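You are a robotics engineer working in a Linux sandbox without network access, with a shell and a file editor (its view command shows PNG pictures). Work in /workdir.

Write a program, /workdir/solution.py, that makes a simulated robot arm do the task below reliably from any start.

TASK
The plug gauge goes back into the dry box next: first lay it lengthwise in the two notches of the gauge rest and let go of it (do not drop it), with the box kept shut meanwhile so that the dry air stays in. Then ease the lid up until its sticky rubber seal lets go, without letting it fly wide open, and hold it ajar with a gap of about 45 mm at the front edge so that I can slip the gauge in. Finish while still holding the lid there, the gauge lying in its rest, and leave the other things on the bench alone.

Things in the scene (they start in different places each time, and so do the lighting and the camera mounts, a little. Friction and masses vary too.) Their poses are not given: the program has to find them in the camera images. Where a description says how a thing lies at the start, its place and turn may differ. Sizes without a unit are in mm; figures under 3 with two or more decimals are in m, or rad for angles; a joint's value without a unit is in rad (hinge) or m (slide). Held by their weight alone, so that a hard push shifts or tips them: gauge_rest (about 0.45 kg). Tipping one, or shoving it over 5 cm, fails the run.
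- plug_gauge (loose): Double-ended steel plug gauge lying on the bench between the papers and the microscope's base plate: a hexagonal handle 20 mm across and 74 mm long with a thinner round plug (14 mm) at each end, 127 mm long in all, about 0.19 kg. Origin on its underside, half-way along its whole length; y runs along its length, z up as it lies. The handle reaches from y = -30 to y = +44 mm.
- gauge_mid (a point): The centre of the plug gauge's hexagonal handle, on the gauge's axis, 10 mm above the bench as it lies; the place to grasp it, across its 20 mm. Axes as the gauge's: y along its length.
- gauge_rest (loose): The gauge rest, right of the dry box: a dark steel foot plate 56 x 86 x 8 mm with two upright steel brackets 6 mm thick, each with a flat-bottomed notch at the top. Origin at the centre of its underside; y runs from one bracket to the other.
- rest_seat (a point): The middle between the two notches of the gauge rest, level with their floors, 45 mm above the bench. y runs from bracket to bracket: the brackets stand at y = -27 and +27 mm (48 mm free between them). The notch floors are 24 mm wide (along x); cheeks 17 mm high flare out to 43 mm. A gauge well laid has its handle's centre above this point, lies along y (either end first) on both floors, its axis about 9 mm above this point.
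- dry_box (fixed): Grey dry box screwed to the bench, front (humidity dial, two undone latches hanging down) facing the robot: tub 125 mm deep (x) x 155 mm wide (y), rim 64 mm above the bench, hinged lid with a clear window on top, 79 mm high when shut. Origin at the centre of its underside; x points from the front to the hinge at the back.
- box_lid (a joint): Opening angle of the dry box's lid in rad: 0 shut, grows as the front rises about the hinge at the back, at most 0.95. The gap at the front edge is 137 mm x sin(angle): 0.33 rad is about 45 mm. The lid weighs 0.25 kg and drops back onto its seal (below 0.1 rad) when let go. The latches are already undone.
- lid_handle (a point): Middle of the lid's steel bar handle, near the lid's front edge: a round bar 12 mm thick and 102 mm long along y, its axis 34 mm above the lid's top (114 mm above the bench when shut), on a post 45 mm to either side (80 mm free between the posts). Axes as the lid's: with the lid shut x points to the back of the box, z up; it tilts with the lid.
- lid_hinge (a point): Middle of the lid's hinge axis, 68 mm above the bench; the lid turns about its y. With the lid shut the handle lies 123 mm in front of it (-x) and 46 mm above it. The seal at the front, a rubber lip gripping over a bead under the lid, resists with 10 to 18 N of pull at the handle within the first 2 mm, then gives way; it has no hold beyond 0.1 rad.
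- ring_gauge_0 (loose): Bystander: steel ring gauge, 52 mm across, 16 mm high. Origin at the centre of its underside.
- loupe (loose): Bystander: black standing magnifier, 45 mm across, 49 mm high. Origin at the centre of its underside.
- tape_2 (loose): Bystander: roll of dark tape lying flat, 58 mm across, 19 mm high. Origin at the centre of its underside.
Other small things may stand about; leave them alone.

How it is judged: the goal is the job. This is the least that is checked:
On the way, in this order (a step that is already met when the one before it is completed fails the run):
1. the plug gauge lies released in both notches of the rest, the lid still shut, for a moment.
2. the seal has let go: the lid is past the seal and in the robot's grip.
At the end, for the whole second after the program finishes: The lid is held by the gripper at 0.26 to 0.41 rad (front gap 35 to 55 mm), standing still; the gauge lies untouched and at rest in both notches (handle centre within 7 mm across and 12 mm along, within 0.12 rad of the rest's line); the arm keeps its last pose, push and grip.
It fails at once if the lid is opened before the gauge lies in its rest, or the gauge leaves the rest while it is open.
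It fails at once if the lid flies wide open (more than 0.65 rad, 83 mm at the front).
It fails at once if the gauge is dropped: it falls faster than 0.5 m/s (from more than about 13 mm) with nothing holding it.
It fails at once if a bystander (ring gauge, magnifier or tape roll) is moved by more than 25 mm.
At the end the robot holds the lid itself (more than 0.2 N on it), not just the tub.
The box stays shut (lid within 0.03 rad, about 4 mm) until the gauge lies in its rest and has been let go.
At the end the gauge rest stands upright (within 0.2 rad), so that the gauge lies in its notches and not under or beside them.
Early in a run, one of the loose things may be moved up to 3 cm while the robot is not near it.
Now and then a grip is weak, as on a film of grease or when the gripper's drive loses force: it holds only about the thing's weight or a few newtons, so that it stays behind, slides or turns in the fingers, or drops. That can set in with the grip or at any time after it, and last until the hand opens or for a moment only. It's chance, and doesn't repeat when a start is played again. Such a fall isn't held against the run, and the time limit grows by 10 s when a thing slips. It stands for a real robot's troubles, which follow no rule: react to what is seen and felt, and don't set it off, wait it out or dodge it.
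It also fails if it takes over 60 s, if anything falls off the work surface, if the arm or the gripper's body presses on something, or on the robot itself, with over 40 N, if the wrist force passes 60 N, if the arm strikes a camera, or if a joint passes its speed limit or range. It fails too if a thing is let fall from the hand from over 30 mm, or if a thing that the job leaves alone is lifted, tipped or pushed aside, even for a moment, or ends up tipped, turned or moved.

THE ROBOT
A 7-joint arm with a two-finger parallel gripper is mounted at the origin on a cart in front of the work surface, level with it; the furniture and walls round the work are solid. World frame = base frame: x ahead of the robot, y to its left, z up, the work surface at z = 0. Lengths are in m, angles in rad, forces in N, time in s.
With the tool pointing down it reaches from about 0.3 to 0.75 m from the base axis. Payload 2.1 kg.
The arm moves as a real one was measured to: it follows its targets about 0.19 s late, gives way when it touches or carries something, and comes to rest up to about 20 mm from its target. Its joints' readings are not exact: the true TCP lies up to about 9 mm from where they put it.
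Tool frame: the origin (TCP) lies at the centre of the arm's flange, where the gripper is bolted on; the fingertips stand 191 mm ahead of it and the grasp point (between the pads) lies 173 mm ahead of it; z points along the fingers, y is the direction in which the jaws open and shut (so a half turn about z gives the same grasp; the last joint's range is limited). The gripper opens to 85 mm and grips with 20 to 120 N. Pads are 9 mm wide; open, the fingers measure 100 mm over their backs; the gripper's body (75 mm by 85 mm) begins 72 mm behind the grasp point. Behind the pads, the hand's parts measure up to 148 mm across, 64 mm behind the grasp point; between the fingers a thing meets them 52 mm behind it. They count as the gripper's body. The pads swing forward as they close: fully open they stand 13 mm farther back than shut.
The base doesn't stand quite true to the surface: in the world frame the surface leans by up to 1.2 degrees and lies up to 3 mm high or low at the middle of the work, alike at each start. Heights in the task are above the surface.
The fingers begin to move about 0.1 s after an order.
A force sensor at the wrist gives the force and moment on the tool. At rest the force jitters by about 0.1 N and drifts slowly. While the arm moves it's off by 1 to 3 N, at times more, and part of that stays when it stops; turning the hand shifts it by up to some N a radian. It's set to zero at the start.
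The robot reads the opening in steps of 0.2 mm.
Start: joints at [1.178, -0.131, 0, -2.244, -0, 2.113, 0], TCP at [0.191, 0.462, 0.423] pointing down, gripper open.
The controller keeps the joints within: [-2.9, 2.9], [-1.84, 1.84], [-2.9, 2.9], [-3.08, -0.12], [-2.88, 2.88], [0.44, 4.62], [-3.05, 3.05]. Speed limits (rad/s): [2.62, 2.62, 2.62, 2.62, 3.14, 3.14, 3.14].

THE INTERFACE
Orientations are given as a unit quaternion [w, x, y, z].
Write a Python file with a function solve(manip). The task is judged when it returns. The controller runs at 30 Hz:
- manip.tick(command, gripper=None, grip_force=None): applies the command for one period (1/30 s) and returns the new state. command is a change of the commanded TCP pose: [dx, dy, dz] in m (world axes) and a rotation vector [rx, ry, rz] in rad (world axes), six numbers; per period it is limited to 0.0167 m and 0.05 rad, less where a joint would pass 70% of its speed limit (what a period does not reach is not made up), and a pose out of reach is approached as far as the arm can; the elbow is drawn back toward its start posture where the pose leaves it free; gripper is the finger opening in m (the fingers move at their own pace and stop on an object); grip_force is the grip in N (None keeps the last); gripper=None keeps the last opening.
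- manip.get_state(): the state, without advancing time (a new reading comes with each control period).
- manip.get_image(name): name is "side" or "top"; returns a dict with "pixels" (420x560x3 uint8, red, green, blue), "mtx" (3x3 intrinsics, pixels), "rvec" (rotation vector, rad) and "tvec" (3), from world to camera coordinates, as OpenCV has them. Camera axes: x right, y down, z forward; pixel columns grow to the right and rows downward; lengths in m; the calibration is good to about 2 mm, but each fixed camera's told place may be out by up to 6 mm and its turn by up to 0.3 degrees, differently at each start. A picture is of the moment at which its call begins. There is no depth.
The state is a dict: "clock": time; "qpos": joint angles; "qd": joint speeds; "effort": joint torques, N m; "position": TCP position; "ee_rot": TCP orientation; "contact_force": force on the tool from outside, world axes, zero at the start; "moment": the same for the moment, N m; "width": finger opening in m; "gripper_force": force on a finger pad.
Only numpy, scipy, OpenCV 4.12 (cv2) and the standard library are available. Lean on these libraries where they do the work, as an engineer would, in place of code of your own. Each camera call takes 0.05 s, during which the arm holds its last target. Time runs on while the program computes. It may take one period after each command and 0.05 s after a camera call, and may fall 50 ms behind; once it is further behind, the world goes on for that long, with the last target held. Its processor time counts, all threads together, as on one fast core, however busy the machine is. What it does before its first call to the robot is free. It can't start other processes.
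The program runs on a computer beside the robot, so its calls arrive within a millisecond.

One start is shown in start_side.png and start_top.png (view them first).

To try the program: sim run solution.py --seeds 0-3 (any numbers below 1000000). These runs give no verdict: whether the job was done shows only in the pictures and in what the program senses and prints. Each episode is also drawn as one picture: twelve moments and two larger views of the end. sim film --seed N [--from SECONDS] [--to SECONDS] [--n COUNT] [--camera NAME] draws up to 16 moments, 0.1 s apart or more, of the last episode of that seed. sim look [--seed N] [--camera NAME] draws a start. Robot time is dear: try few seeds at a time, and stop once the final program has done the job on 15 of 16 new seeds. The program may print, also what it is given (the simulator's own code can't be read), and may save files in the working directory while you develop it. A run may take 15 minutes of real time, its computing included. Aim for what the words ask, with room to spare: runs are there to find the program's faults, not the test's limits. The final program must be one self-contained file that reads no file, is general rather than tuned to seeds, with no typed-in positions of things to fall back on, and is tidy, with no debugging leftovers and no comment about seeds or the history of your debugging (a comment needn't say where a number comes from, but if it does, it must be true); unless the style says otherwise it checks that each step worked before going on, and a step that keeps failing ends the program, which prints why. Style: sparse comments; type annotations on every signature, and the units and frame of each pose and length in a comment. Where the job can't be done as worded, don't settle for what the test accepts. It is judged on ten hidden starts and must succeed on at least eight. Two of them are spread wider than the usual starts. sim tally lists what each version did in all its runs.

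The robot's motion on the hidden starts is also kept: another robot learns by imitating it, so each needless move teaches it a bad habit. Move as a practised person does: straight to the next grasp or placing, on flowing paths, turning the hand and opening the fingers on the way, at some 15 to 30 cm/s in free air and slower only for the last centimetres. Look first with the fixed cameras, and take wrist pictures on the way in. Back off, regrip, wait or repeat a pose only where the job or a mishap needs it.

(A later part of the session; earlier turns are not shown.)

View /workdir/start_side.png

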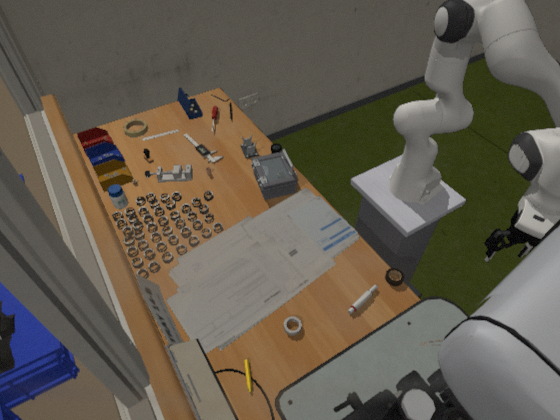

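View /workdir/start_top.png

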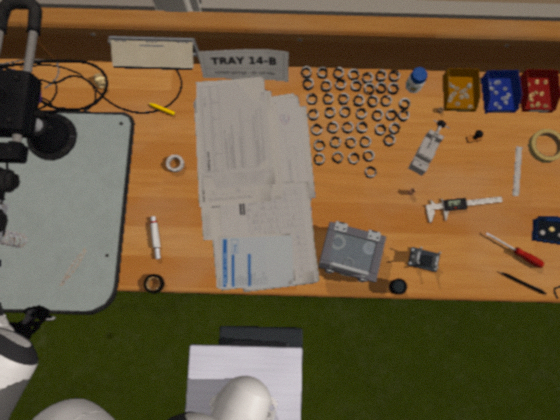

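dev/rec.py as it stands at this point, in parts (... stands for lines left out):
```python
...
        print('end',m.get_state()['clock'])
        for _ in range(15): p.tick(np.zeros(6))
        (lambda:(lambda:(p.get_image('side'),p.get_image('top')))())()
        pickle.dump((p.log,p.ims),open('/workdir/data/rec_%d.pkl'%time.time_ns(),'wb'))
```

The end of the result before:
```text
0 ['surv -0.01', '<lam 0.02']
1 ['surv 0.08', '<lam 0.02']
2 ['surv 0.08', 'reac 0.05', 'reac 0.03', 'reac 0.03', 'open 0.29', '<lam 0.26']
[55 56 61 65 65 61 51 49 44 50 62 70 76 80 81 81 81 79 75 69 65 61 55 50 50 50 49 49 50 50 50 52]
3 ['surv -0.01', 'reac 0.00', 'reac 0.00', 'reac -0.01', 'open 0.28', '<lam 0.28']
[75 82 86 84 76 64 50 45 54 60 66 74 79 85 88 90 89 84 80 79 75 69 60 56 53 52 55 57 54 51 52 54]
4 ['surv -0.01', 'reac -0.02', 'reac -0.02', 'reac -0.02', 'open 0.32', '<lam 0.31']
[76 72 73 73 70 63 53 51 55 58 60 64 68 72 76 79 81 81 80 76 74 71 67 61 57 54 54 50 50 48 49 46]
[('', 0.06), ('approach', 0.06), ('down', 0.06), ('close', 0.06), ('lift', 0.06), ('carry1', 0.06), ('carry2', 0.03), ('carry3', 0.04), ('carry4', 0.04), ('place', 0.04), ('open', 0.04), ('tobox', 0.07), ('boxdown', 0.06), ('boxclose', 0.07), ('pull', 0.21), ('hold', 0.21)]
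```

```bash
cd /workdir; cat > solution.py <<'E'
"""Lay the plug gauge in its rest, then hold the dry box's lid ajar.

Lengths are in m and angles in rad, in the world frame, unless a comment says otherwise.
"""
from __future__ import annotations

from collections.abc import Callable, Iterator, Sequence
from itertools import product
from typing import Any

import cv2
import numpy as np
from scipy.interpolate import BSpline
from scipy.optimize import approx_fprime, least_squares
from scipy.spatial.transform import Rotation

cv2.setNumThreads(1)

Array = np.ndarray
Pose = np.ndarray  # x, y, z in m, then turns about z, y', x'' in rad; world frame
Model = list[tuple[int, Array]]  # convex parts in drawing order: colour index, corners in m
X, Y, Z, YAW, TILT, PITCH = np.eye(6)  # unit steps of a Pose


class Mishap(Exception):
    """A step did not work."""


def turn_of(pose: Pose) -> Rotation:
    return Rotation.from_euler("ZYX", pose[3:])


def offset(pose: Pose, step: Sequence[float] | Array) -> Pose:
    """The pose shifted by a step (m, the pose's own frame)."""
    return np.r_[pose[:3] + turn_of(pose).apply(step), pose[3:]]


def within(frame: Pose, pose: Pose) -> Array:
    """Where a pose lies (m, axes and origin of the given frame)."""
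    return turn_of(frame).inv().apply((pose - frame)[:3])


def at_height(pose: Pose, z: float) -> Pose:
    """The pose raised or lowered to z (m, world frame)."""
    return pose + (z - pose[2]) * Z


def apart(a: Pose, b: Pose) -> float:
    """Horizontal distance (m)."""
    return float(np.linalg.norm((a - b)[:2]))


def swung(pose: Pose, hinge: Pose, angle: float) -> Pose:
    """A pose lined up with the hinge, turned by an angle (rad) about the hinge's y."""
    turn = Rotation.from_rotvec(angle * turn_of(hinge).apply([0, 1, 0]))
    return np.r_[hinge[:3] + turn.apply(pose[:3] - hinge[:3]), pose[3:]] + angle * TILT


def nearest_half_turn(yaw: float, to: float) -> float:
    return to + (yaw - to + np.pi / 2) % np.pi - np.pi / 2


# ---------------------------------------------------------------- shapes

def block(x: Sequence[float], y: Sequence[float], z: Sequence[float]) -> Array:
    """Corners (m) of a cuboid given by its extents (mm, the thing's frame)."""
    return np.array(list(product(x, y, z))) / 1000


def rod(radius: float, y: Sequence[float], x: float = 0, z: float = 0) -> Array:
    """Corners (m) of a round bar along y (arguments in mm, the thing's frame)."""
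    turns = np.arange(8) * np.pi / 4
    return np.array([(x + radius * np.cos(t), end, z + radius * np.sin(t))
                     for end in y for t in turns]) / 1000


def link(a: Sequence[float], b: Sequence[float], thick: float, wide: float) -> Array:
    """Corners (m) of a finger link between two x, z points (arguments in mm, hand frame)."""
    return np.vstack([rod(thick / 2, (-wide / 2, wide / 2), *end) for end in (a, b)])


def posed(model: Model, pose: Pose) -> Model:
    """The model carried from its own frame into the world frame."""
    turn = turn_of(pose).as_matrix()
    return [(colour, corners @ turn.T + pose[:3]) for colour, corners in model]


# Gauge frame: origin at the handle's centre, y towards the red ring.
GAUGE = [(0, rod(7, (-70.5, 56.5))), (0, rod(10, (-37, 37))), (1, rod(10, (37, 41)))]
RING_Y = 0.039  # m, gauge frame
AXIS_HEIGHT = 0.010  # m, of the gauge over what it lies on

# Rest and box frames: origin at the centre of the underside.
REST = [(0, block((-28, 28), (-43, 43), (0, 8)))] + [
    part for y in ((-30, -24), (24, 30)) for part in (
        (1, block((-17, 17), y, (8, 45))), (2, block((-12, 12), y, (45,))),
        (1, np.vstack([block((-12, -17), y, (45,)), block((-21.5, -25), y, (62,))])),
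        (1, np.vstack([block((12, 17), y, (45,)), block((21.5, 25), y, (62,))])))]
SEATED = (0, 0, 0.054)  # m, rest frame: the centre of a gauge well laid

TUB = [(0, block((-62.5, 62.5), (-77.5, 77.5), (4, 65)))]
LID = [(0, block((-65, 65), (-81, 81), (65, 79))), (1, block((-65, 65), (-81, 81), (79,))),
       (2, block((-43, 43), (-59, 59), (79,))), (3, block((47, 68), (31, 64), (80,))),
       (3, block((47, 68), (-64, -31), (80,))), (4, rod(6, (-51, 51), -52, 114))]
BOX = TUB + LID
LID_CORNER = np.array([0.069, 0.082, 0.079])  # m, box frame
HANDLE = (-0.052, 0, 0.114)  # m, box frame
HINGE = (0.071, 0, 0.068)  # m, box frame

# Hand frame: origin at the grasp point, x along the jaws' travel, z up towards the wrist.
HAND = [(0, rod(35, (120, 165))[:, [0, 2, 1]]), (0, block((-30, 30), (-17, 17), (86, 120)))] + [
    part for s in (-1, 1) for part in (
        (1, block((9 * s, 16 * s), (-5, 5), (-18, 38))),
        (0, block((16 * s, 19 * s), (-5, 5), (10, 42))),
        (0, link((32 * s, 109), (58.5 * s, 88.5), 6, 16)),
        (0, link((58.5 * s, 88.5), (34 * s, 48), 9.5, 16)),
        (0, link((13 * s, 104), (17 * s, 42), 9, 25)),
        (0, link((34 * s, 48), (14 * s, 45), 5, 16)))]
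WRIST = [(0, rod(55, (165, 260))[:, [0, 2, 1]])]

# Rough looks (woodiness, log brightness) of the bench and of each colour index.
BOX_LOOK = np.array([[0.9, 0.2], [0, -0.2], [0, 0], [0, 0], [0, 0.3], [0, 0.2]])
REST_LOOK = np.array([[1, 0.5], [0, -0.2], [0, 0], [0, 0.5]])


# ---------------------------------------------------------------- vision

SLIDE = (X / 1000, Y / 1000)  # fitting steps, each moving an outline by about 1 mm
SLIDE_AND_TURN = (*SLIDE, YAW / 50)
RED_ENOUGH = 0.02


class View:
    """One picture with its calibration; a pixel is (column, row)."""

    def __init__(self, image: dict[str, Any], halved: bool = False) -> None:
        turn = cv2.Rodrigues(np.asarray(image["rvec"], float))[0]
        self.image = image
        self.camera = image["mtx"] @ np.c_[turn, np.ravel(image["tvec"])]
        self.eye = -turn.T @ np.ravel(image["tvec"])  # m, world frame
        self.rgb = image["pixels"].astype(np.float32)
        if halved:
            self.rgb, self.camera = cv2.pyrDown(self.rgb), self.camera * [[0.5], [0.5], [1]]

    def project(self, points: Array) -> Array:
        """Pixels of points (m, world frame)."""
        rays = points @ self.camera[:, :3].T + self.camera[:, 3]
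        return rays[..., :2] / rays[..., 2:]

    def on_plane(self, pixels: Array, z: float) -> Array:
        """Points (m, world frame) at height z (m) that are seen at the pixels."""
        rays = np.insert(pixels, 2, 1, axis=-1) @ np.linalg.inv(self.camera[:, :3]).T
        return self.eye + rays * (z - self.eye[2]) / rays[..., 2:]

    def sample(self, picture: Array, points: Array) -> Array:
        """A one-channel picture's values at a grid of points (m, world frame)."""
        pixels = self.project(points).astype(np.float32).reshape(len(points), -1, 2)
        return cv2.remap(picture, pixels, None, cv2.INTER_LINEAR).reshape(points.shape[:-1])

    def window(self, model: Model, margin: int) -> tuple[Array, Array]:
        """Corner and size (pixels) of the part of the picture round a posed model."""
        pixels = self.project(np.vstack([corners for _, corners in model]))
        limit = np.array(self.rgb.shape[1::-1])
        low = np.clip(pixels.min(0) - margin, 0, limit - 8).astype(int)
        return low, np.clip(pixels.max(0) + margin + 1, low + 8, limit).astype(int) - low

    def features(self, low: Array, size: Array) -> Array:
        """Woodiness, log brightness and redness of each pixel in a window."""
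        r, g, b = cv2.split(self.rgb[low[1]:low[1] + size[1], low[0]:low[0] + size[0]])
        total = r + g + b + 60
        return cv2.merge([3.3 * (r - b) / total, 0.8 * np.log(total), 3.3 * (r - 2 * g + b) / total])

    def redness(self) -> Array:
        """How much redder each pixel is than its surroundings; wood and grey count alike."""
        r, g, b = cv2.split(cv2.GaussianBlur(self.rgb, (0, 0), 0.7))
        red = (r - 2 * g + b) / cv2.blur(r + g + b + 60, (7, 7))
        return red - cv2.blur(red, (9, 9))

    def draw(self, model: Model, low: Array, size: Array) -> Array:
        """Share of each pixel in a window that goes to the background and to each colour."""
        fine = 4
        labels = np.zeros(size[::-1] * fine, np.uint8)
        for colour, corners in model:
            pixels = ((self.project(corners) - low + 0.5) * fine - 0.5) * 16
            cv2.fillConvexPoly(labels, cv2.convexHull(pixels.astype(np.int32)), colour + 1, shift=4)
        shares = [cv2.resize(cv2.compare(labels, k, cv2.CMP_EQ), size, interpolation=cv2.INTER_AREA)
                  for k in range(max(colour for colour, _ in model) + 2)]
        return cv2.GaussianBlur(cv2.merge(shares).astype(np.float32) / 255, (5, 5), 0.7)


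class Patch:
    """The pixels round a posed model, to be explained by drawings with freely chosen colours."""

    def __init__(self, view: View, model: Model, hidden_by: Model | None = None) -> None:
        self.view = view
        self.low, self.size = view.window(model, 7)
        features = view.features(self.low, self.size)
        inside = (view.draw(model, self.low, self.size)[..., 0] < 0.5).astype(np.uint8)
        self.mask = cv2.dilate(inside, np.ones((7, 7))) > 0
        if hidden_by:
            self.mask &= view.draw(hidden_by, self.low, self.size)[..., 0] > 0.97
        around = 1.0001 - cv2.dilate(inside, np.ones((5, 5)))[..., None].astype(np.float32)
        self.backdrop = (cv2.GaussianBlur(features * around, (0, 0), 2.5)
                         / cv2.GaussianBlur(around, (0, 0), 2.5)[..., None])[self.mask]
        self.seen = features[self.mask]

    def misfit(self, model: Model) -> Array:
        shares = self.view.draw(model, self.low, self.size)[self.mask].astype(float)
        wanted = self.seen - shares[:, :1] * self.backdrop
        colours = np.linalg.solve(shares.T @ shares + 1e-3 * np.eye(shares.shape[1]), shares.T @ wanted)
        return (shares @ colours - wanted).ravel()

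    def quality(self, model: Model) -> float:
        """Share of the patch's variance that the posed model explains."""
        return 1 - np.sum(self.misfit(model) ** 2) / np.sum((self.seen - self.seen.mean(0)) ** 2)


def fit(view: View, model: Model, pose: Pose, steps: Sequence[Pose] = SLIDE_AND_TURN,
        hidden_by: Model | None = None, rounds: int = 2) -> tuple[Pose, float]:
    """Refine a pose along the given steps; returns it and the fit's quality (0 to 1)."""

    def misfit(amounts: Array) -> Array:
        return patch.misfit(posed(model, pose + amounts @ steps))

    def slopes(amounts: Array) -> Array:
        return approx_fprime(amounts, misfit, 0.8)

    for _ in range(rounds):
        patch = Patch(view, posed(model, pose), hidden_by)
        if len(patch.seen) < 30:
            return pose, 0.0
        pose = pose + least_squares(misfit, np.zeros(len(steps)), slopes, loss="soft_l1", f_scale=0.15,
                                    x_scale=4.0, xtol=0.05, ftol=3e-3, max_nfev=6).x @ steps
    return pose, patch.quality(posed(model, pose))


def search(view: View, model: Model, look: Array, middle: Pose, reach: Sequence[float], turns: Array) -> Pose:
    """Best template match within a reach (m, world x and y) and turns (rad) of a pose."""
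    area = [(0, middle[:3] + 1000 * block((-reach[0], reach[0]), (-reach[1], reach[1]), (0,)))]
    low, size = view.window(area, max(view.window(posed(model, middle), 6)[1]) * 2 // 3)
    features = np.ascontiguousarray(view.features(low, size)[..., :2])
    best, found = -1.0, middle
    for turn in turns:
        pose = middle + turn * YAW
        drawn = posed(model, pose)
        corner, extent = view.window(drawn, 3)
        template = (view.draw(drawn, corner, extent) @ look).astype(np.float32)
        _, score, _, at = cv2.minMaxLoc(cv2.matchTemplate(features, template, cv2.TM_CCOEFF_NORMED))
        if score > best:
            pixel = view.project(pose[:3]) - corner + low + at
            best, found = score, np.r_[view.on_plane(pixel, pose[2]), pose[3:]]
    return found


def gauge_guesses(view: View, middle: Pose, reach: float) -> list[Pose]:
    """Poses at a pose's height and within a reach (m) of it where a red spot lies on a bright bar."""
    red = view.redness()
    pixels = np.argwhere((red == cv2.dilate(red, np.ones((7, 7)))) & (red > RED_ENOUGH))[:, ::-1]
    spots, strength = view.on_plane(pixels.astype(float), middle[2] + 0.003), red[pixels[:, 1], pixels[:, 0]]
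    near = np.flatnonzero((spots[:, 0] > 0.25) & (np.linalg.norm(spots[:, :2] - middle[:2], axis=1) < reach))
    keep = near[np.argsort(-strength[near])[:120]]
    if not len(keep):
        return []
    spots, strength = spots[keep], strength[keep]

    yaws = np.arange(120) * np.pi / 60
    along = np.c_[-np.sin(yaws), np.cos(yaws), 0 * yaws]
    stations = np.r_[np.arange(-0.1, -0.005, 0.008), 0.01]  # m from the ring, gauge frame
    probes = (spots[:, None, None, None] + along[:, None, None] * stations[:, None, None]
              + np.cross(along, [0, 0, 1])[:, None, None] * np.array([[0], [-0.017], [0.017]]))
    seen = view.sample(np.log(cv2.GaussianBlur(view.rgb[..., 2], (0, 0), 0.7) + 10), probes)
    ridge = np.clip(seen[..., 0] - np.maximum(seen[..., 1], seen[..., 2]), -0.3, 0.3)
    contrast = (seen[..., 0] - (seen[..., 1] + seen[..., 2]) / 2).mean(-1)
    score = (ridge.mean(-1) - 0.5 * ridge.std(-1) + 0.03 * contrast) * np.minimum(strength, 0.06)[:, None]
    best = score.argmax(1)
    return [np.r_[(spots[i] - RING_Y * along[best[i]])[:2], middle[2], yaws[best[i]], 0, 0]
            for i in np.argsort(-score.max(1))[:3] if score[i].max() > 0]


def shows_ring(view: View, gauge: Pose) -> bool:
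    """Whether the red ring is seen where a gauge at this pose has it."""
    places = block(range(-6, 7, 2), range(33, 46, 2), (4,))
    return bool(view.sample(view.redness(), posed([(0, places)], gauge)[0][1]).max() > RED_ENOUGH)


def ring_in_hand(view: View, hand: Pose, end: float) -> Array | None:
    """Centre (m, hand frame) of the ring on the hand's +y or -y side, seen from about broadside."""
    sight = within(hand, np.r_[view.eye, 0, 0, 0]) * [1, 0, 1]
    facing = 0.008 * sight / np.linalg.norm(sight)  # m, from the axis to the ring's visible half
    places = block((0,), end * np.arange(8, 70), np.arange(-60, 40))
    red = view.sample(view.redness(), posed([(0, places + facing)], hand)[0][1]).reshape(62, 100)
    red = cv2.GaussianBlur(red, (0, 0), 1.5, sigmaY=3.5).ravel()
    if red.max() < RED_ENOUGH:
        return None
    near = np.linalg.norm(places - places[red.argmax()], axis=-1) < 0.012
    return np.average(places[near], axis=0, weights=np.maximum(red[near] - red.max() / 2, 0))


def lid_angle(view: View, box: Pose, hand: Pose) -> float:
    """The lid's opening (rad), roughly."""
    angles = np.arange(0, 0.55, 0.03)
    boxes = [posed(TUB, box) + posed(LID, swung(box, offset(box, HINGE), angle)) for angle in angles]
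    patch = Patch(view, boxes[0] + boxes[len(boxes) // 2] + boxes[-1], posed(HAND + WRIST, hand))
    return float(angles[np.argmax([patch.quality(drawn) for drawn in boxes])])


# ---------------------------------------------------------------- motion

PERIOD = 1 / 30  # s
SPEED, CREEP, ACCELERATION = 0.28, 0.022, 0.7  # m/s, m/s, m/s^2
TURN_RADIUS = 0.245  # m of path that a turn of 1 rad counts as
FLANGE = (0, 0, 0.173)  # m, hand frame
TOOL_IN_HAND = Rotation.from_euler("ZX", [-np.pi / 2, np.pi])
# Modified Denavit-Hartenberg table of the arm: a (m), d (m), alpha (quarter turns).
LINKS = [(0, 0.333, 0), (0, 0, -1), (0, 0.316, 1), (0.0825, 0, 1),
         (-0.0825, 0.384, -1), (0, 0, 1), (0.088, 0.107, 1)]
DELAY = 0.08  # s from a command to the drives
SMOOTHING = 14.0  # rad/s, bandwidth of the planned motion
# The arm as a spring, damper and mass (SI units): per joint, then at the flange in world axes.
SPRING = ([32, 24, 40, 20, 28, 20, 8], [400] * 3 + [15] * 3)
DAMPER = ([3, 5.3, 3.8, 4.3, 3.3, 1.7, 0.55], [37] * 3 + [2] * 3)
MASS = ([0.25, 0.8, 0.5, 0.05, 0.08, 0.07, 0.02], [3.7] * 3 + [0] * 3)
FRICTION = np.array([0.72, 0.8, 0.47, 0.72, 0.47, 0.51, 0.42])  # N m
OWN_LOAD, GAUGE_LOAD = 2.0, 2.0  # N of weight that the controller does not carry by itself
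TRIM_LIMIT = np.repeat([0.03, 0.06], 3)  # m, rad


def jacobian(joints: Array) -> Array:
    """Flange twist (m, rad, world axes) per joint turn (rad)."""
    turns = Rotation.from_euler("XZ", np.c_[np.array(LINKS)[:, 2] * np.pi / 2, joints]).as_matrix()
    origin, frame, origins, axes = np.zeros(3), np.eye(3), [], []
    for (a, d, _), turn in zip(LINKS, turns):
        origin = origin + frame @ ([a, 0, 0] + d * turn[:, 2])
        frame = frame @ turn
        origins.append(origin)
        axes.append(frame[:, 2])
    return np.vstack([np.cross(axes, origin - np.array(origins)).T, np.transpose(axes)])


def flange_motion(pose: Pose) -> Array:
    """Matrix from a small change of the hand's Pose to the flange's twist (m, rad, world axes)."""
    turn = turn_of(pose)
    axes = np.array([[0, 0, 1], [-np.sin(pose[3]), np.cos(pose[3]), 0], turn.apply([1, 0, 0])])
    return np.block([[np.eye(3), np.cross(axes, turn.apply(FLANGE)).T], [np.zeros((3, 3)), axes.T]])


def timed_path(corners: list[Pose], creep: float) -> tuple[Array, Array]:
    """Times (s) and poses along a spline that rounds the corners; slow over the last creep (m)."""
    degree = min(3, len(corners) - 1)
    knots = np.r_[[0] * degree, np.linspace(0, 1, len(corners) - degree + 1), [1] * degree]
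    poses = BSpline(knots, np.array(corners), degree)(np.linspace(0, 1, 240))
    steps = np.diff(poses, axis=0)
    lengths = 1e-7 + np.maximum(np.linalg.norm(steps[:, :3], axis=1),
                                TURN_RADIUS * np.linalg.norm(steps[:, 3:], axis=1))
    done = np.r_[0, np.cumsum(lengths)]
    bend = np.linalg.norm(np.diff(steps[:, :3] / lengths[:, None], axis=0), axis=1) / lengths[1:]
    limit = np.r_[0, np.minimum(SPEED, np.sqrt(ACCELERATION / (bend + 1e-6))), 0]
    if creep:
        limit = np.minimum(limit, CREEP + 5 * np.maximum(done[-1] - done - creep, 0))
    speed = np.sqrt((limit ** 2 + 2 * ACCELERATION * abs(done[:, None] - done)).min(1))
    return np.r_[0, np.cumsum(2 * lengths / (speed[1:] + speed[:-1]))], poses


class Arm:
    """Steers the hand frame; its poses are in the world frame as the joints read it."""

    def __init__(self, manip: Any) -> None:
        self.manip = manip
        self.target = np.pi * YAW
        self.forces: list[Array] = []
        self.read(manip.get_state())
        self.restart_from(self.pose)
        self.sent = (np.array(self.state["position"]), turn_of(self.pose))  # flange place (m), hand turn
        self.trim = np.zeros(6)  # learnt Pose offset that keeps the arm on the plan
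        self.nudge = np.zeros(6)  # Pose correction for the path in progress
        self.opening, self.grip, self.load = 0.085, 50.0, OWN_LOAD  # m, N, N

    def read(self, state: dict[str, Any]) -> None:
        self.state, self.clock, self.width = state, state["clock"], state["width"]
        turn = Rotation.from_quat(state["ee_rot"], scalar_first=True) * TOOL_IN_HAND.inv()
        self.pose = np.r_[state["position"] - turn.apply(FLANGE), turn.as_euler("ZYX")]
        self.pose[3] += 2 * np.pi * round((self.target[3] - self.pose[3]) / (2 * np.pi))
        self.force = np.array(state["contact_force"])
        self.forces = self.forces[-13:] + [self.force]

    def look(self, name: str) -> View:
        return View(self.manip.get_image(name))

    def usual_force(self) -> Array:
        """The force (N, world axes) of a moment ago."""
        return np.median(self.forces[:10], axis=0)

    def new_force(self) -> Array:
        """Force (N, world axes) that has just set in."""
        return np.mean(self.forces[-2:], axis=0) - self.usual_force()

    def touched(self) -> bool:
        """Whether a slow descent has just met something."""
        return bool(np.linalg.norm(self.rate[:3]) < 0.07 and self.new_force()[2] > 2.2)

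    def is_still(self) -> bool:
        return bool(abs(self.state["qd"]).max() < 0.02 and np.linalg.norm(self.rate[:3]) < 0.005)

    def restart_from(self, pose: Pose) -> None:
        """Drop what is left of a move, so that the next one starts from the pose."""
        self.target, self.plan, self.rate = pose, pose, np.zeros(6)
        self.planned = [(self.clock, pose)]

    def lead(self, acceleration: Array, error: Array) -> Array:
        """Flange twist (m, rad, world axes) by which the command must lead to drive the plan."""
        slopes, motion = jacobian(self.state["qpos"]), flange_motion(self.plan)
        to_joints = np.linalg.pinv(slopes)
        spring, damper, mass = (np.diag(joints) + slopes.T @ np.diag(flange) @ slopes
                                for joints, flange in (SPRING, DAMPER, MASS))
        speeds = self.state["qd"] + to_joints @ (motion @ self.rate - slopes @ self.state["qd"])
        torque = (damper @ speeds + mass @ to_joints @ motion @ acceleration + self.load * slopes[2]
                  + FRICTION * np.tanh((speeds + 2 * to_joints @ motion @ error) / 0.015))
        return slopes @ np.linalg.solve(spring, torque)

    def span(self) -> float:
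        """Time (s) that the next command has to cover."""
        return min(self.manip.get_state()["clock"] + PERIOD - self.planned[-1][0], 0.15)

    def step(self, target: Pose, learn: Array | float = 1.0) -> None:
        """One period towards a pose; learn (a factor or 6x6 projector) selects what is corrected."""
        span, before = self.span(), self.rate
        for share in np.linspace(0.05, 0.95, 10):
            goal = self.target + share * (target - self.target)
            self.rate = self.rate + span / 10 * SMOOTHING * (SMOOTHING * (goal - self.plan) - 2 * self.rate)
            self.plan = self.plan + span / 10 * self.rate
        self.target = target
        self.planned = self.planned[-6:] + [(self.manip.get_state()["clock"] + PERIOD, self.plan)]
        times, plans = zip(*self.planned)
        expected = np.array([np.interp(self.clock - DELAY, times, axis) for axis in np.transpose(plans)])
        error = np.dot(learn, expected - self.pose)
        pace = np.linalg.norm(self.rate * [1, 1, 1, 0.15, 0.15, 0.15])
        self.trim = np.clip(self.trim + 3 * PERIOD / (1 + (pace / 0.15) ** 2) * error, -TRIM_LIMIT, TRIM_LIMIT)

        wanted, lead = self.plan + self.trim, self.lead((self.rate - before) / span, error)
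        shift = offset(wanted, FLANGE)[:3] + lead[:3] - self.sent[0]
        turn = (Rotation.from_rotvec(lead[3:]) * turn_of(wanted) * self.sent[1].inv()).as_rotvec()
        shift /= max(1, np.linalg.norm(shift) / 0.0165)
        turn /= max(1, np.linalg.norm(turn) / 0.0495)
        self.sent = (self.sent[0] + shift, Rotation.from_rotvec(turn) * self.sent[1])
        self.read(self.manip.tick(np.r_[shift, turn], self.opening, self.grip))

    def travel(self, corners: list[Pose], creep: float = 0.0) -> Iterator[None]:
        """Follow a path through to its last pose, yielding after each period."""
        times, poses = timed_path([self.target, *corners], creep)
        self.nudge, eased, now = np.zeros(6), np.zeros((2, 6)), 0.0
        while now < times[-1] or abs(eased[1] - self.nudge).max() > 0.001:
            now += self.span() if now else PERIOD
            eased += 0.3 * (np.array([self.nudge, eased[0]]) - eased)
            self.step(np.array([np.interp(now, times, axis) for axis in poses.T]) + eased[1])
            yield
            if np.linalg.norm(self.new_force()) > 15 and now > 0.5:
                self.restart_from(self.pose)
                raise Mishap("the hand ran into something")

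    def move(self, corners: list[Pose]) -> None:
        for _ in self.travel(corners):
            pass

    def wait_for(self, done: Callable[[], bool], limit: float, learn: Array | float = 1.0) -> None:
        """Hold the target until something is so, at most for a limit (s)."""
        end = self.clock + limit
        while not done() and self.clock < end:
            self.step(self.target, learn)

    def close(self, grip: float) -> None:
        """Close the fingers with a grip (N) until they stop."""
        self.opening, self.grip = 0.0, grip
        widths = [self.width]
        while len(widths) < 30 and not (len(widths) > 6 and widths[-3] - self.width < 0.0005):
            self.step(self.target, 0.0)
            widths.append(self.width)

    def release(self, opening: float) -> None:
        """Open to an opening (m) and return once the fingers are clear."""
        self.opening, self.load = opening, OWN_LOAD
        self.wait_for(lambda: self.width > 0.028, 0.8, 0.0)
        self.restart_from(at_height(self.target, self.pose[2]))


# ---------------------------------------------------------------- the job

ATTEMPTS = 4
GAUGE_OPENING, HANDLE_OPENING = 0.054, 0.046  # m
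TIP_OPEN, TIP_SHUT = 0.014, 0.018  # m below the grasp point, at GAUGE_OPENING and on the gauge
BENCH_RISE = 0.003  # m that the leaning bench gains per m along the world's y
OVER_BOX = 0.175  # m above the bench, for the grasp point
BITE = 0.004  # m that the grasp point goes below the handle's axis
LEVER = 0.131  # m from the hinge to the handle
AJAR = 0.335  # rad


def grasp_yaw(gauge: Pose) -> float:
    """The yaw (rad) from which the carry will show the gauge broadside to the side camera."""
    return nearest_half_turn(gauge[3], np.arctan2(gauge[1], gauge[0]) + 1.6)


class Job:
    """Poses of things are in the world frame as the side camera sees it, with the bench at z = 0."""

    def __init__(self, manip: Any) -> None:
        self.arm = Arm(manip)
        self.to_arm = np.zeros(6)  # Pose step from the side camera's world frame to the joints'
        self.top_to_side = np.zeros(6)  # Pose step from the top camera's world frame to the side's
        self.held = np.zeros(6)  # the gauge's Pose in the hand frame
        self.box = self.rest = self.gauge = self.free_spot = np.zeros(6)
        self.eye = np.zeros(3)  # the side camera's place (m)

    # Looking

    def survey(self) -> None:
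        top, side = self.arm.look("top"), self.arm.look("side")
        box = search(View(top.image, halved=True), BOX, BOX_LOOK, 0.5 * X - 0.15 * Y, (0.2, 0.4),
                     np.arange(-0.8, 0.81, 0.1))
        box, quality = fit(top, BOX, box)
        if quality < 0.6:
            raise Mishap("the dry box is not to be seen")
        self.eye = side.eye
        self.box = fit(side, BOX, box, SLIDE, rounds=3)[0]
        self.top_to_side = self.box - box
        self.to_arm = -0.6 * self.top_to_side
        rest = search(top, REST, REST_LOOK, box * (X + Y) - 0.25 * Y, (0.17, 0.13), np.arange(-1.5, 1.6, 0.2))
        if not self.fit_rest(top, side, rest + self.top_to_side):
            raise Mishap("the gauge rest is not to be seen")
        self.find_gauge(top, side)
        self.free_spot = self.gauge

    def fit_rest(self, top: View, side: View, guess: Pose, hidden_by: Model | None = None) -> bool:
        rest, quality = fit(top, REST, guess - self.top_to_side, hidden_by=hidden_by)
        if quality < 0.7:
            return False
        rest = rest + self.top_to_side
        seen = fit(side, REST, rest, SLIDE, posed(BOX, self.box) + (hidden_by or []), rounds=1)[0]
        self.rest = rest + 0.7 * np.clip(seen - rest, -0.005, 0.005)
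        self.rest[3] = nearest_half_turn(self.rest[3], 0)
        return True

    def on_support(self, view: View, gauge: Pose, to_side: Pose) -> Pose:
        """A gauge seen as if on the bench, lifted along its sight line if that meets the lid or rest."""
        pixel = view.project(gauge[:3])
        for base, z, reach in ((self.box, LID_CORNER[2] + AXIS_HEIGHT, LID_CORNER[:2]),
                               (self.rest, SEATED[2], (0.014, 0.03))):
            raised = np.r_[view.on_plane(pixel, z), gauge[3:]]
            if np.all(abs(within(base, raised + to_side)[:2]) < reach):
                return raised
        return gauge

    def find_gauge(self, top: View, side: View) -> None:
        best = 0.0
        views = ((side, np.zeros(6)), (top, self.top_to_side))
        for (view, to_side), (other, other_to_side) in (views, views[::-1]):
            for guess in gauge_guesses(view, AXIS_HEIGHT * Z, 0.85):
                gauge, quality = fit(view, GAUGE, self.on_support(view, guess, to_side))
                if not shows_ring(view, gauge):
                    continue
                gauge = gauge + to_side
                second, support = fit(other, GAUGE, gauge - other_to_side)
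                if apart(second + other_to_side, gauge) < 0.015 and shows_ring(other, second):
                    quality += support
                if quality > best:
                    best, self.gauge = quality, gauge
                if best > 1.3:
                    return
        if best < 0.6:
            raise Mishap("the gauge is not to be seen")

    def sight_hand(self) -> tuple[View, Pose, Pose]:
        """A side picture, the closed hand's pose in it and the Pose step from that to its reading."""
        reading, side = self.arm.pose, self.arm.look("side")
        guess = reading - self.to_arm
        hand, quality = fit(side, HAND, guess, SLIDE, posed(WRIST, guess))
        if quality < 0.45 or apart(hand, guess) > 0.025:
            hand = guess
        return side, hand, reading - hand

    def is_seated(self, gauge: Pose) -> bool:
        across, along, up = within(offset(self.rest, SEATED), gauge)
        askew = nearest_half_turn(gauge[3] - self.rest[3], 0)
        return bool(abs(across) < 0.007 and abs(along) < 0.0105 and abs(up) < 0.01 and abs(askew) < 0.11)

    def watch_gauge(self, goal: Pose) -> Iterator[None]:
        """On the way in, follow the gauge if it has been moved."""
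        arm, first = self.arm, self.gauge
        for distance in (0.2, 0.06):
            while apart(arm.pose, goal + arm.nudge) > distance:
                yield
            side = arm.look("side")
            guesses = gauge_guesses(side, first, 0.085)
            yield
            if guesses and apart(guesses[0], self.gauge) > 0.007:
                gauge, quality = fit(side, GAUGE, guesses[0])
                if quality > 0.6 and shows_ring(side, gauge):
                    self.gauge = gauge
                    arm.nudge = (gauge - first) * (X + Y) + nearest_half_turn(gauge[3] - first[3], 0) * YAW

    def watch_rest(self) -> Iterator[None]:
        """Before the arm hides the rest, see whether it has been moved."""
        arm = self.arm
        while apart(arm.pose, self.rest) > 0.42:
            yield
        top = arm.look("top")
        rest = self.top_to_side + search(top, REST, REST_LOOK, self.rest - self.top_to_side, (0.04, 0.04),
                                         np.arange(-0.3, 0.31, 0.15))
        yield
        if apart(rest, self.rest) > 0.006 or abs(rest[3] - self.rest[3]) > 0.12:
            self.fit_rest(top, arm.look("side"), rest)

    def watch_grasp(self) -> Iterator[None]:
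        """As the gauge turns broadside to the side camera, see how it sits between the fingers."""
        arm = self.arm
        lifted = arm.pose[2] + 0.04
        while arm.pose[2] < lifted or arm.pose[3] > np.arctan2(*(self.eye - arm.pose[:3])[1::-1]) + 0.1:
            yield
        side, hand, _ = self.sight_hand()
        yield
        end = np.cos(self.held[3])
        ring = ring_in_hand(side, hand, end)
        if ring is None:
            raise Mishap("the gauge has turned in the fingers")
        out, up = abs(ring[1]), ring[2] - self.held[2]
        self.held[1] = end * (np.hypot(out, up) - RING_Y)
        self.held[5] = np.arctan2(up, out)
        if abs(self.held[5]) > 0.3 or abs(self.held[1]) > 0.016:
            raise Mishap("the gauge sits badly between the fingers")

    def watch_hand(self) -> Iterator[None]:
        """Above the rest, cancel the camera's and the joints' errors by looking at the hand."""
        arm = self.arm
        for height in (0.16, 0.12):
            while apart(arm.pose, self.rest + self.to_arm) > 0.06 or arm.pose[2] > height:
                yield
            self.to_arm = self.sight_hand()[2]
            yield

    # The gauge

    def pick(self) -> None:
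        arm = self.arm
        support = self.gauge[2] - AXIS_HEIGHT
        goal = at_height(self.gauge, support + TIP_OPEN) + self.to_arm
        goal[3] = grasp_yaw(goal)
        middle = (arm.target + goal) / 2
        arm.opening = GAUGE_OPENING
        corners = [at_height(middle, max(goal[2] + 0.15, 0.19)), goal + 0.13 * Z, goal + 0.07 * Z]
        if abs(self.gauge[2] - SEATED[2]) < 0.005:
            arm.move(corners + [goal + 0.005 * Z])
            arm.wait_for(arm.is_still, 0.5)
        else:
            watcher = self.watch_gauge(goal)
            for _ in arm.travel(corners + [goal - 0.015 * Z], creep=0.028):
                if arm.touched():
                    break
                next(watcher, None)
            else:
                raise Mishap("the fingers found nothing for the gauge to lie on")
            arm.restart_from(at_height(arm.target, arm.pose[2]))
            bench = arm.pose[2] - TIP_OPEN - support
            if bench > 0.018:
                raise Mishap("a finger came down on something")
            self.to_arm[2] = bench
            if support < 0.005 and apart(self.gauge, self.free_spot) < 0.04:
                self.free_spot = self.gauge
            arm.move([arm.target + (TIP_SHUT - TIP_OPEN + 0.002) * Z])
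        arm.close(50)
        if not 0.013 < arm.width < 0.026:
            raise Mishap("the fingers did not close on the gauge's handle")
        flipped = np.cos(self.gauge[3] - arm.pose[3]) < 0
        self.held = (self.gauge + self.to_arm - arm.pose) * Z + np.pi * flipped * YAW
        self.to_arm[2] += BENCH_RISE * (self.rest[1] - self.gauge[1])
        arm.load = OWN_LOAD + GAUGE_LOAD

    def seated_pose(self) -> Pose:
        """Where the held gauge shall lie: off centre or end for end only if the box is in the way."""
        options = [offset(self.rest, np.add(SEATED, (0, -shift, 0))) + (self.held[3] + turn) * YAW
                   for turn in (0, np.pi) for shift in (0, 0.002, 0.004, 0.006)]
        plugs = [(0, rod(7, np.linspace(-70.5, 56.5, 20)))]
        gaps = [(abs(turn_of(self.box).inv().apply(posed(plugs, gauge)[0][1] - self.box[:3])[:, :2])
                 - LID_CORNER[:2]).max(1).min() for gauge in options]
        return options[int(np.argmax(np.minimum(gaps, 0.005)))]

    def placing_pose(self) -> Pose:
        """The hand's pose, as the joints read it, that lays the held gauge in the rest."""
        return offset(self.seated_pose() - self.held[3] * YAW + self.to_arm, -self.held[:3])

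    def carry(self) -> None:
        """Take the gauge over the box and lower it until it touches the rest."""
        arm = self.arm
        start, goal = arm.target, self.placing_pose()
        high = OVER_BOX + self.to_arm[2]
        corners, watchers = [start + 0.05 * Z], [self.watch_hand()]
        if apart(start, goal) > 0.45:
            goal[3] = self.rest[3]
            corners += [at_height(start + share * (goal - start), z) for share, z in
                        ((0.04, max(start[2] + 0.09, 0.11)), (0.45, high - 0.01), (0.75, high))]
            watchers += [self.watch_rest(), self.watch_grasp()]
        else:
            corners += [at_height(start, high)]
        while not self.lower_along(corners + [at_height(goal, high)], goal, watchers):
            goal, corners = self.placing_pose(), []

    def lower_along(self, corners: list[Pose], goal: Pose, watchers: list[Iterator[None]]) -> bool:
        """Come down on a goal pose; False if the gauge has to be turned end for end first."""
        arm = self.arm
        descent = [goal + height * Z for height in (0.075, 0.05, 0.025, -0.015)]
        for _ in arm.travel(corners + descent, creep=0.022):
            if arm.width < 0.011:
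                raise Mishap("the gauge slipped out of the fingers")
            if arm.rate[2] < 0 and arm.pose[2] < goal[2] + 0.025 and arm.touched():
                return True
            for watcher in watchers:
                next(watcher, None)
            change = self.placing_pose() - goal
            if abs(change[3]) < np.pi / 2:
                arm.nudge = change
            elif arm.pose[3] < 0.9 or apart(arm.pose, goal) < 0.15:
                return False
        raise Mishap("the gauge did not meet the rest")

    def seat(self) -> None:
        """Let the notches guide the gauge down onto their floors, then let go."""
        arm = self.arm
        free, lowest = arm.usual_force(), self.placing_pose()[2]
        across = np.r_[turn_of(self.rest).apply([1, 0, 0]), 0, 0, 0]
        arm.grip = 20
        start = arm.clock
        push = arm.force - free
        while push[2] < 1.5 or arm.pose[2] > lowest + (0.004 if arm.clock < start + 0.8 else 0.008):
            if arm.clock > start + 2.5 or arm.pose[2] < lowest - 0.015:
                arm.grip = 50
                arm.restart_from(arm.pose)
                raise Mishap("the gauge does not go into the notches")
            aside = np.clip(0.0003 * push @ across[:3], -0.0007, 0.0007)
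            arm.step(arm.target + aside * across - np.clip(0.0003 * (6 - push[2]), -0.001, 0.0007) * Z, 0.0)
            push = arm.force - free
        self.gauge = self.seated_pose()
        self.to_arm[2] += 0.7 * (arm.pose[2] - lowest)
        arm.release(HANDLE_OPENING)

    def put_down(self) -> None:
        """Lay a badly held gauge back on the bench, pressing it level."""
        arm = self.arm
        goal = at_height(self.free_spot, TIP_SHUT) + self.to_arm
        goal[3] = grasp_yaw(goal)
        for _ in arm.travel([at_height(arm.target, 0.22), at_height(goal, 0.2), at_height(goal, 0.11)]):
            if arm.width < 0.011:
                return
        arm.wait_for(arm.is_still, 0.5)
        arm.grip, free = 20, arm.force
        while arm.force[2] - free[2] < 7 and arm.target[2] > goal[2] - 0.02:
            arm.step(arm.target - 0.035 * PERIOD * Z, 0.0)

    def look_again(self) -> None:
        """Draw the hand out of the cameras' way and find the gauge and the rest anew."""
        arm = self.arm
        if arm.load > OWN_LOAD and arm.width > 0.011:
            self.put_down()
        arm.release(GAUGE_OPENING)
        bearing = np.arctan2(arm.pose[1], arm.pose[0])
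        bearing += 0.4 if bearing < 0.2 else -0.4
        aside = np.array([0.36 * np.cos(bearing), 0.36 * np.sin(bearing), 0.24, arm.target[3], 0, 0])
        arm.move([at_height(arm.target, max(arm.target[2], 0.2)), aside])
        top, side = arm.look("top"), arm.look("side")
        self.find_gauge(top, side)
        self.fit_rest(top, side, self.rest, posed(GAUGE, self.gauge))

    # The lid

    def reach_handle(self, angle: float, check_gauge: bool = False) -> None:
        """Bring the open fingers round the handle of the lid standing at an angle (rad)."""
        arm = self.arm
        goal = swung(offset(self.box, HANDLE) - BITE * Z, offset(self.box, HINGE), angle) + self.to_arm
        arm.opening = HANDLE_OPENING
        high = max(OVER_BOX + self.to_arm[2], arm.target[2])
        corners = [goal + 0.035 * Z, goal]
        if apart(goal, arm.target) > 0.04:
            corners = [at_height(arm.target, max(high - 0.06, arm.target[2])), at_height(arm.target, high),
                       at_height(goal, high)] + corners
        for _ in arm.travel(corners, creep=0.001):
            if check_gauge and arm.pose[2] > 0.15:
                check_gauge = False
                self.check_gauge_seated()
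            if arm.new_force()[2] > 6 and arm.rate[2] < 0:
                arm.restart_from(arm.pose)
                raise Mishap("a finger came down on the handle")
        arm.wait_for(lambda: np.linalg.norm((arm.pose - goal)[:3]) < 0.004, 0.5)

    def check_gauge_seated(self) -> None:
        side = self.arm.look("side")
        gauge, quality = fit(side, GAUGE, self.gauge, hidden_by=posed(BOX, self.box))
        if quality < 0.4 or not shows_ring(side, gauge) or not self.is_seated(gauge):
            raise Mishap("the gauge does not seem to lie in both notches")

    def check_handle_held(self) -> None:
        if not 0.005 < self.arm.width < 0.016:
            raise Mishap("the handle is not between the fingers")

    def break_seal(self, grasp: Pose, way: Pose, free: Array) -> float:
        """Pull along a way (unit Pose step) until the lid has given 5 mm; returns the rise (m)."""
        arm = self.arm
        pull, rise = 0.0, 0.0
        while rise < 0.005:
            if np.linalg.norm(arm.force - free) > 32 or pull > 0.05:
                raise Mishap("the seal does not let go")
            pull += 0.035 * PERIOD
            arm.step(grasp + pull * way + rise / LEVER * TILT, 0.0)
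            self.check_handle_held()
            rise = (arm.pose - grasp) @ way
        return rise

    def swing_lid(self, hinge: Pose, angle: float) -> list[tuple[float, Pose]]:
        """Turn the hand about the hinge by an angle (rad); returns the forces (N, up) and poses met."""
        arm = self.arm
        start, met = arm.target, []
        way = (swung(start, hinge, angle) - start) * (X + Y + Z)
        way /= np.linalg.norm(way)
        shares = np.linspace(0, 1, round((0.5 + 2.2 * abs(angle)) / PERIOD))
        for share in np.r_[shares + (1 - shares) * shares ** 2, np.ones(45)]:
            arm.step(swung(start, hinge, share * angle), np.outer(way, way))
            self.check_handle_held()
            met.append((arm.force[2], arm.pose))
            if share == 1 and abs((arm.pose - arm.target) @ way) < 0.002:
                break
        arm.wait_for(arm.is_still, 0.6, 0.0)
        return met

    def open_lid(self, angle: float) -> None:
        """Grip the handle of the lid standing at an angle (rad) and raise it until it is ajar."""
        arm = self.arm
        free = arm.force
        arm.close(60)
        self.check_handle_held()
        arm.restart_from(arm.pose)
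        grasp = arm.pose
        hinge = offset(np.r_[grasp[:3], self.box[3], angle, 0], np.subtract(HINGE, HANDLE) + (0, 0, BITE))
        way = (swung(grasp, hinge, 0.01) - grasp) * (X + Y + Z)
        way /= np.linalg.norm(way)
        risen = self.break_seal(grasp, way, free) / LEVER + 0.03
        arm.trim += 0.2 * ((arm.plan - arm.pose) @ way) * way
        arm.restart_from(swung(grasp, hinge, risen) - (risen - 0.04) * TILT)
        met = self.swing_lid(hinge, AJAR - angle - risen)

        # The seal pulls hard only on a shut lid, so a late hard pull tells how far the handle slid.
        force, pose = min(met, key=lambda sample: sample[0])
        lost = max((pose - grasp) @ way - 0.003, 0) / LEVER if free[2] - force > 9 else 0.0
        seen = lid_angle(arm.look("side"), self.box, arm.pose - self.to_arm)
        if AJAR - lost - seen > 0.09:
            lost = AJAR - seen
        if lost > 0.2:
            raise Mishap("the lid stayed behind")
        if lost > 0.03:
            self.swing_lid(offset(arm.target * (1 - TILT) + (AJAR - lost) * TILT,
                                  np.subtract(HINGE, HANDLE) + (0, 0, BITE - lost * LEVER)), lost)
        arm.step(arm.target, 0.0)
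        self.check_handle_held()

    # The whole

    def lay_gauge(self) -> None:
        """Lay the gauge in the rest and bring the hand to the lid's handle."""
        for _ in range(ATTEMPTS):
            try:
                laid = self.is_seated(self.gauge)
                if not laid:
                    self.pick()
                    self.carry()
                    self.seat()
                self.reach_handle(0.0, check_gauge=not laid)
                return
            except Mishap as mishap:
                print(f"{self.arm.clock:.1f} s: {mishap}; looking again.")
                self.look_again()
        raise Mishap(f"the gauge could not be laid in its rest in {ATTEMPTS} tries")

    def hold_lid_ajar(self) -> None:
        arm = self.arm
        for attempt in range(ATTEMPTS):
            try:
                angle = 0.0
                if attempt:
                    arm.restart_from(arm.pose)
                    arm.release(HANDLE_OPENING)
                    self.reach_handle(angle)
                self.open_lid(angle)
                return
            except Mishap as mishap:
                print(f"{arm.clock:.1f} s: {mishap}; gripping again.")
        raise Mishap(f"the lid could not be held ajar in {ATTEMPTS} tries")


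def solve(manip: Any) -> None:
    job = Job(manip)
    try:
        job.survey()
        job.lay_gauge()
        job.hold_lid_ajar()
    except Mishap as mishap:
        print(f"Stopped: {mishap}.")
E
cat > dev/rec.py <<'E'
import sys,pickle,time,numpy as np
sys.dont_write_bytecode=True
sys.path.insert(0,'/workdir')
import solution as S
np.set_printoptions(suppress=True,linewidth=200)
mm=lambda v:' '.join('%.1f'%(1e3*x) for x in np.ravel(v))
class Proxy:
    def __init__(s,m): s.m=m; s.log=[]; s.ims=[]; s.job=None; s.fault=None
    def get_state(s): return s.m.get_state()
    def get_image(s,n):
        st=s.m.get_state(); im=s.m.get_image(n); j=s.job
        s.ims.append((sys._getframe(2).f_code.co_name,n,st,im,{k:v.copy() for k,v in vars(j).items() if isinstance(v,np.ndarray)})); return im
    def tick(s,c,g=None,f=None):
        a=s.job.arm; fr=sys._getframe(1)
        while fr.f_back and not isinstance(fr.f_locals.get('self'),S.Job): fr=fr.f_back
        tag=fr.f_code.co_name
        if s.fault: g,f=s.fault.before(tag,s.job,g,f)
        st=s.m.tick(c,g,f)
        s.log.append(dict(st,c=c,tag=tag,target=a.target.copy(),expected=np.array(sys._getframe(1).f_locals.get('expected',a.pose)),pose=a.pose.copy(),trim=a.trim.copy()))
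        return s.fault.after(st) if s.fault else st
def trace(P):
    J=S.Job;out=[]
    def wrap(o,n,post):
        f=getattr(o,n)
        def g(*a,**k):
            r=f(*a,**k);out.append('%.1f %s %s'%(P.job.arm.clock,n,post(r,*a)));return r
        setattr(o,n,g)
    wrap(J,'survey',lambda r,j:'t=%.2f box %s rest %s gauge %s t2s %s'%(P.get_state()['clock'],mm(j.box[[0,1,3]]),mm(j.rest[[0,1,3]]),mm(j.gauge[[0,1,3]]),mm(j.top_to_side[:2])))
    wrap(J,'pick',lambda r,j:'gauge %s z %s w %s'%(mm(j.gauge[:4]),mm(j.to_arm[2]),mm(j.arm.width)))
    wrap(J,'carry',lambda r,j:'rest %s held %s to_arm %s off %s f %s'%(mm(j.rest[[0,1,3]]),mm(j.held[[1,2,3,5]]),mm(j.to_arm[:3]),mm((j.arm.pose-j.placing_pose())[:4]),j.arm.new_force().round(1)))
    wrap(J,'is_seated',lambda r,j,g:'%s %s %s'%(r,mm(S.within(S.offset(j.rest,S.SEATED),g)),mm(S.nearest_half_turn(g[3]-j.rest[3],0))) if S.apart(g,j.rest)<.1 else '-')
    wrap(J,'look_again',lambda r,j:mm(j.gauge[:4]))
    wrap(J,'swing_lid',lambda r,j,h,a:'by %.2f tilt %.3f min fz %.1f'%(a,j.arm.pose[4],min(x[0] for x in r)-r[-1][0]))
    wrap(S,'lid_angle',lambda r,*a:'%.2f'%r)
    return out
def solve(m,fault=None):
    p=Proxy(m); p.job=j=S.Job(p); p.fault=fault; out=trace(p)
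    try:
        j.survey();j.lay_gauge();j.hold_lid_ajar()
    except S.Mishap as e: print('Stopped',e)
    finally:
        print('\n'.join(o for o in out if not o.endswith(' -')))
        print('end %.1f'%m.get_state()['clock'])
        for _ in range(10): p.tick(np.zeros(6))
        (lambda:(lambda:(p.get_image('side'),p.get_image('top')))())()
        pickle.dump((p.log,p.ims),open('/workdir/data/rec_%d.pkl'%time.time_ns(),'wb'))
E
cd dev; cat > o.py <<'E'
from hv import *
import time
np.set_printoptions(suppress=True,precision=1,linewidth=200)
class M:
    def __init__(s,d):s.d=d
    def get_state(s):return s.d['state']
    def get_image(s,n):return s.d[n][0]
for d in caps():
    j=Job(M(d));t=time.time();j.survey();t=time.time()-t;t1=time.time();j.placing_pose();t1=time.time()-t1
    print(j.box[[0,1,3]]*1e3,j.rest[[0,1,3]]*1e3,j.gauge[[0,1,3]]*1e3,j.top_to_side[:2]*1e3,'%.2f %.4f'%(t,t1))
for i in(2,3,4):
    log,ims=rec(i)
    for tag,n,st,im,J in ims:
        if tag=='reach_handle':
            v=View(im);g,q=fit(v,GAUGE,J['gauge'],hidden_by=posed(BOX,J['box']));print(i,q,shows_ring(v,g),within(offset(J['rest'],SEATED),g)*1e3)
E
python3 o.py
```

```text
[ 429.3 -250.6  228. ] [ 403.1 -471.5  -84.7] [532.8 217.  363.4] [  2.3 -10.7] 1.65 0.0018
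[ 451.4 -362.4 -244.6] [ 452.1 -537.7  216. ] [ 505.3  213.1 4573.1] [-1.7  9.9] 1.55 0.0018
[ 498.6 -268.6 -204.3] [ 512.  -446.8 -431.6] [ 587.2  319.7 4717.8] [ 7.3 12.3] 1.62 0.0020
[ 459.7 -289.    43. ] [ 445.6 -472.8 -320.4] [ 443.4  269.5 2475.7] [-1.8  3.7] 1.72 0.0032
[ 474.9 -293.  -106.8] [ 408.5 -507.1 -437.9] [ 414.6  222.5 1462.2] [3.7 0.3] 1.47 0.0023
[ 495.6 -294.4 -212. ] [ 461.1 -492.1 -293.9] [ 621.   255.4 1234.5] [10.6  0. ] 1.51 0.0016
[ 508.  -258.8  -55.7] [ 529.9 -443.1 -143.6] [ 474.2  217.5 4207.2] [-0.8 10.9] 1.53 0.0017
[ 494.1 -319.1 -134.7] [ 458.3 -530.6  314.2] [ 600.8  252.3 2698. ] [0.8 2.9] 1.45 0.0017
[ 400.  -284.7  146.9] [ 428.1 -510.4 -114.1] [ 474.8  227.1 3331.8] [-4.8 -8.9] 1.61 0.0019
[ 474.4 -259.9  134.8] [ 452.  -436.8  387.4] [ 506.1  243.  4404.9] [-1.1  7.8] 1.53 0.0016
[ 488.6 -302.1 -176. ] [ 446.1 -488.6  324.5] [444.6 220.1 467.7] [2.4 6.8] 1.34 0.0017
[ 452.7 -329.1 -229.5] [ 441.5 -515.9 -331.4] [ 487.2  186.8 2090.2] [15.7 -1.9] 1.41 0.0016
2 0.7643309714739903 True [1.4 1.8 0. ]
2 0.7707334954857071 True [1.4 1.7 0. ]
2 0.7998875711594835 True [1.3 1.3 0. ]
3 0.7269412220653879 True [ 2.3 -0.1  0. ]
3 0.7593652334433794 True [2.1 1.4 0. ]
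3 0.8211235719122657 True [ 1.  -0.5  0. ]
4 0.6615726543211513 True [1.9 3.8 0. ]
4 0.686119336830516 True [2.  1.7 0. ]
4 0.6706761322812579 True [0.6 3.5 0. ]
```

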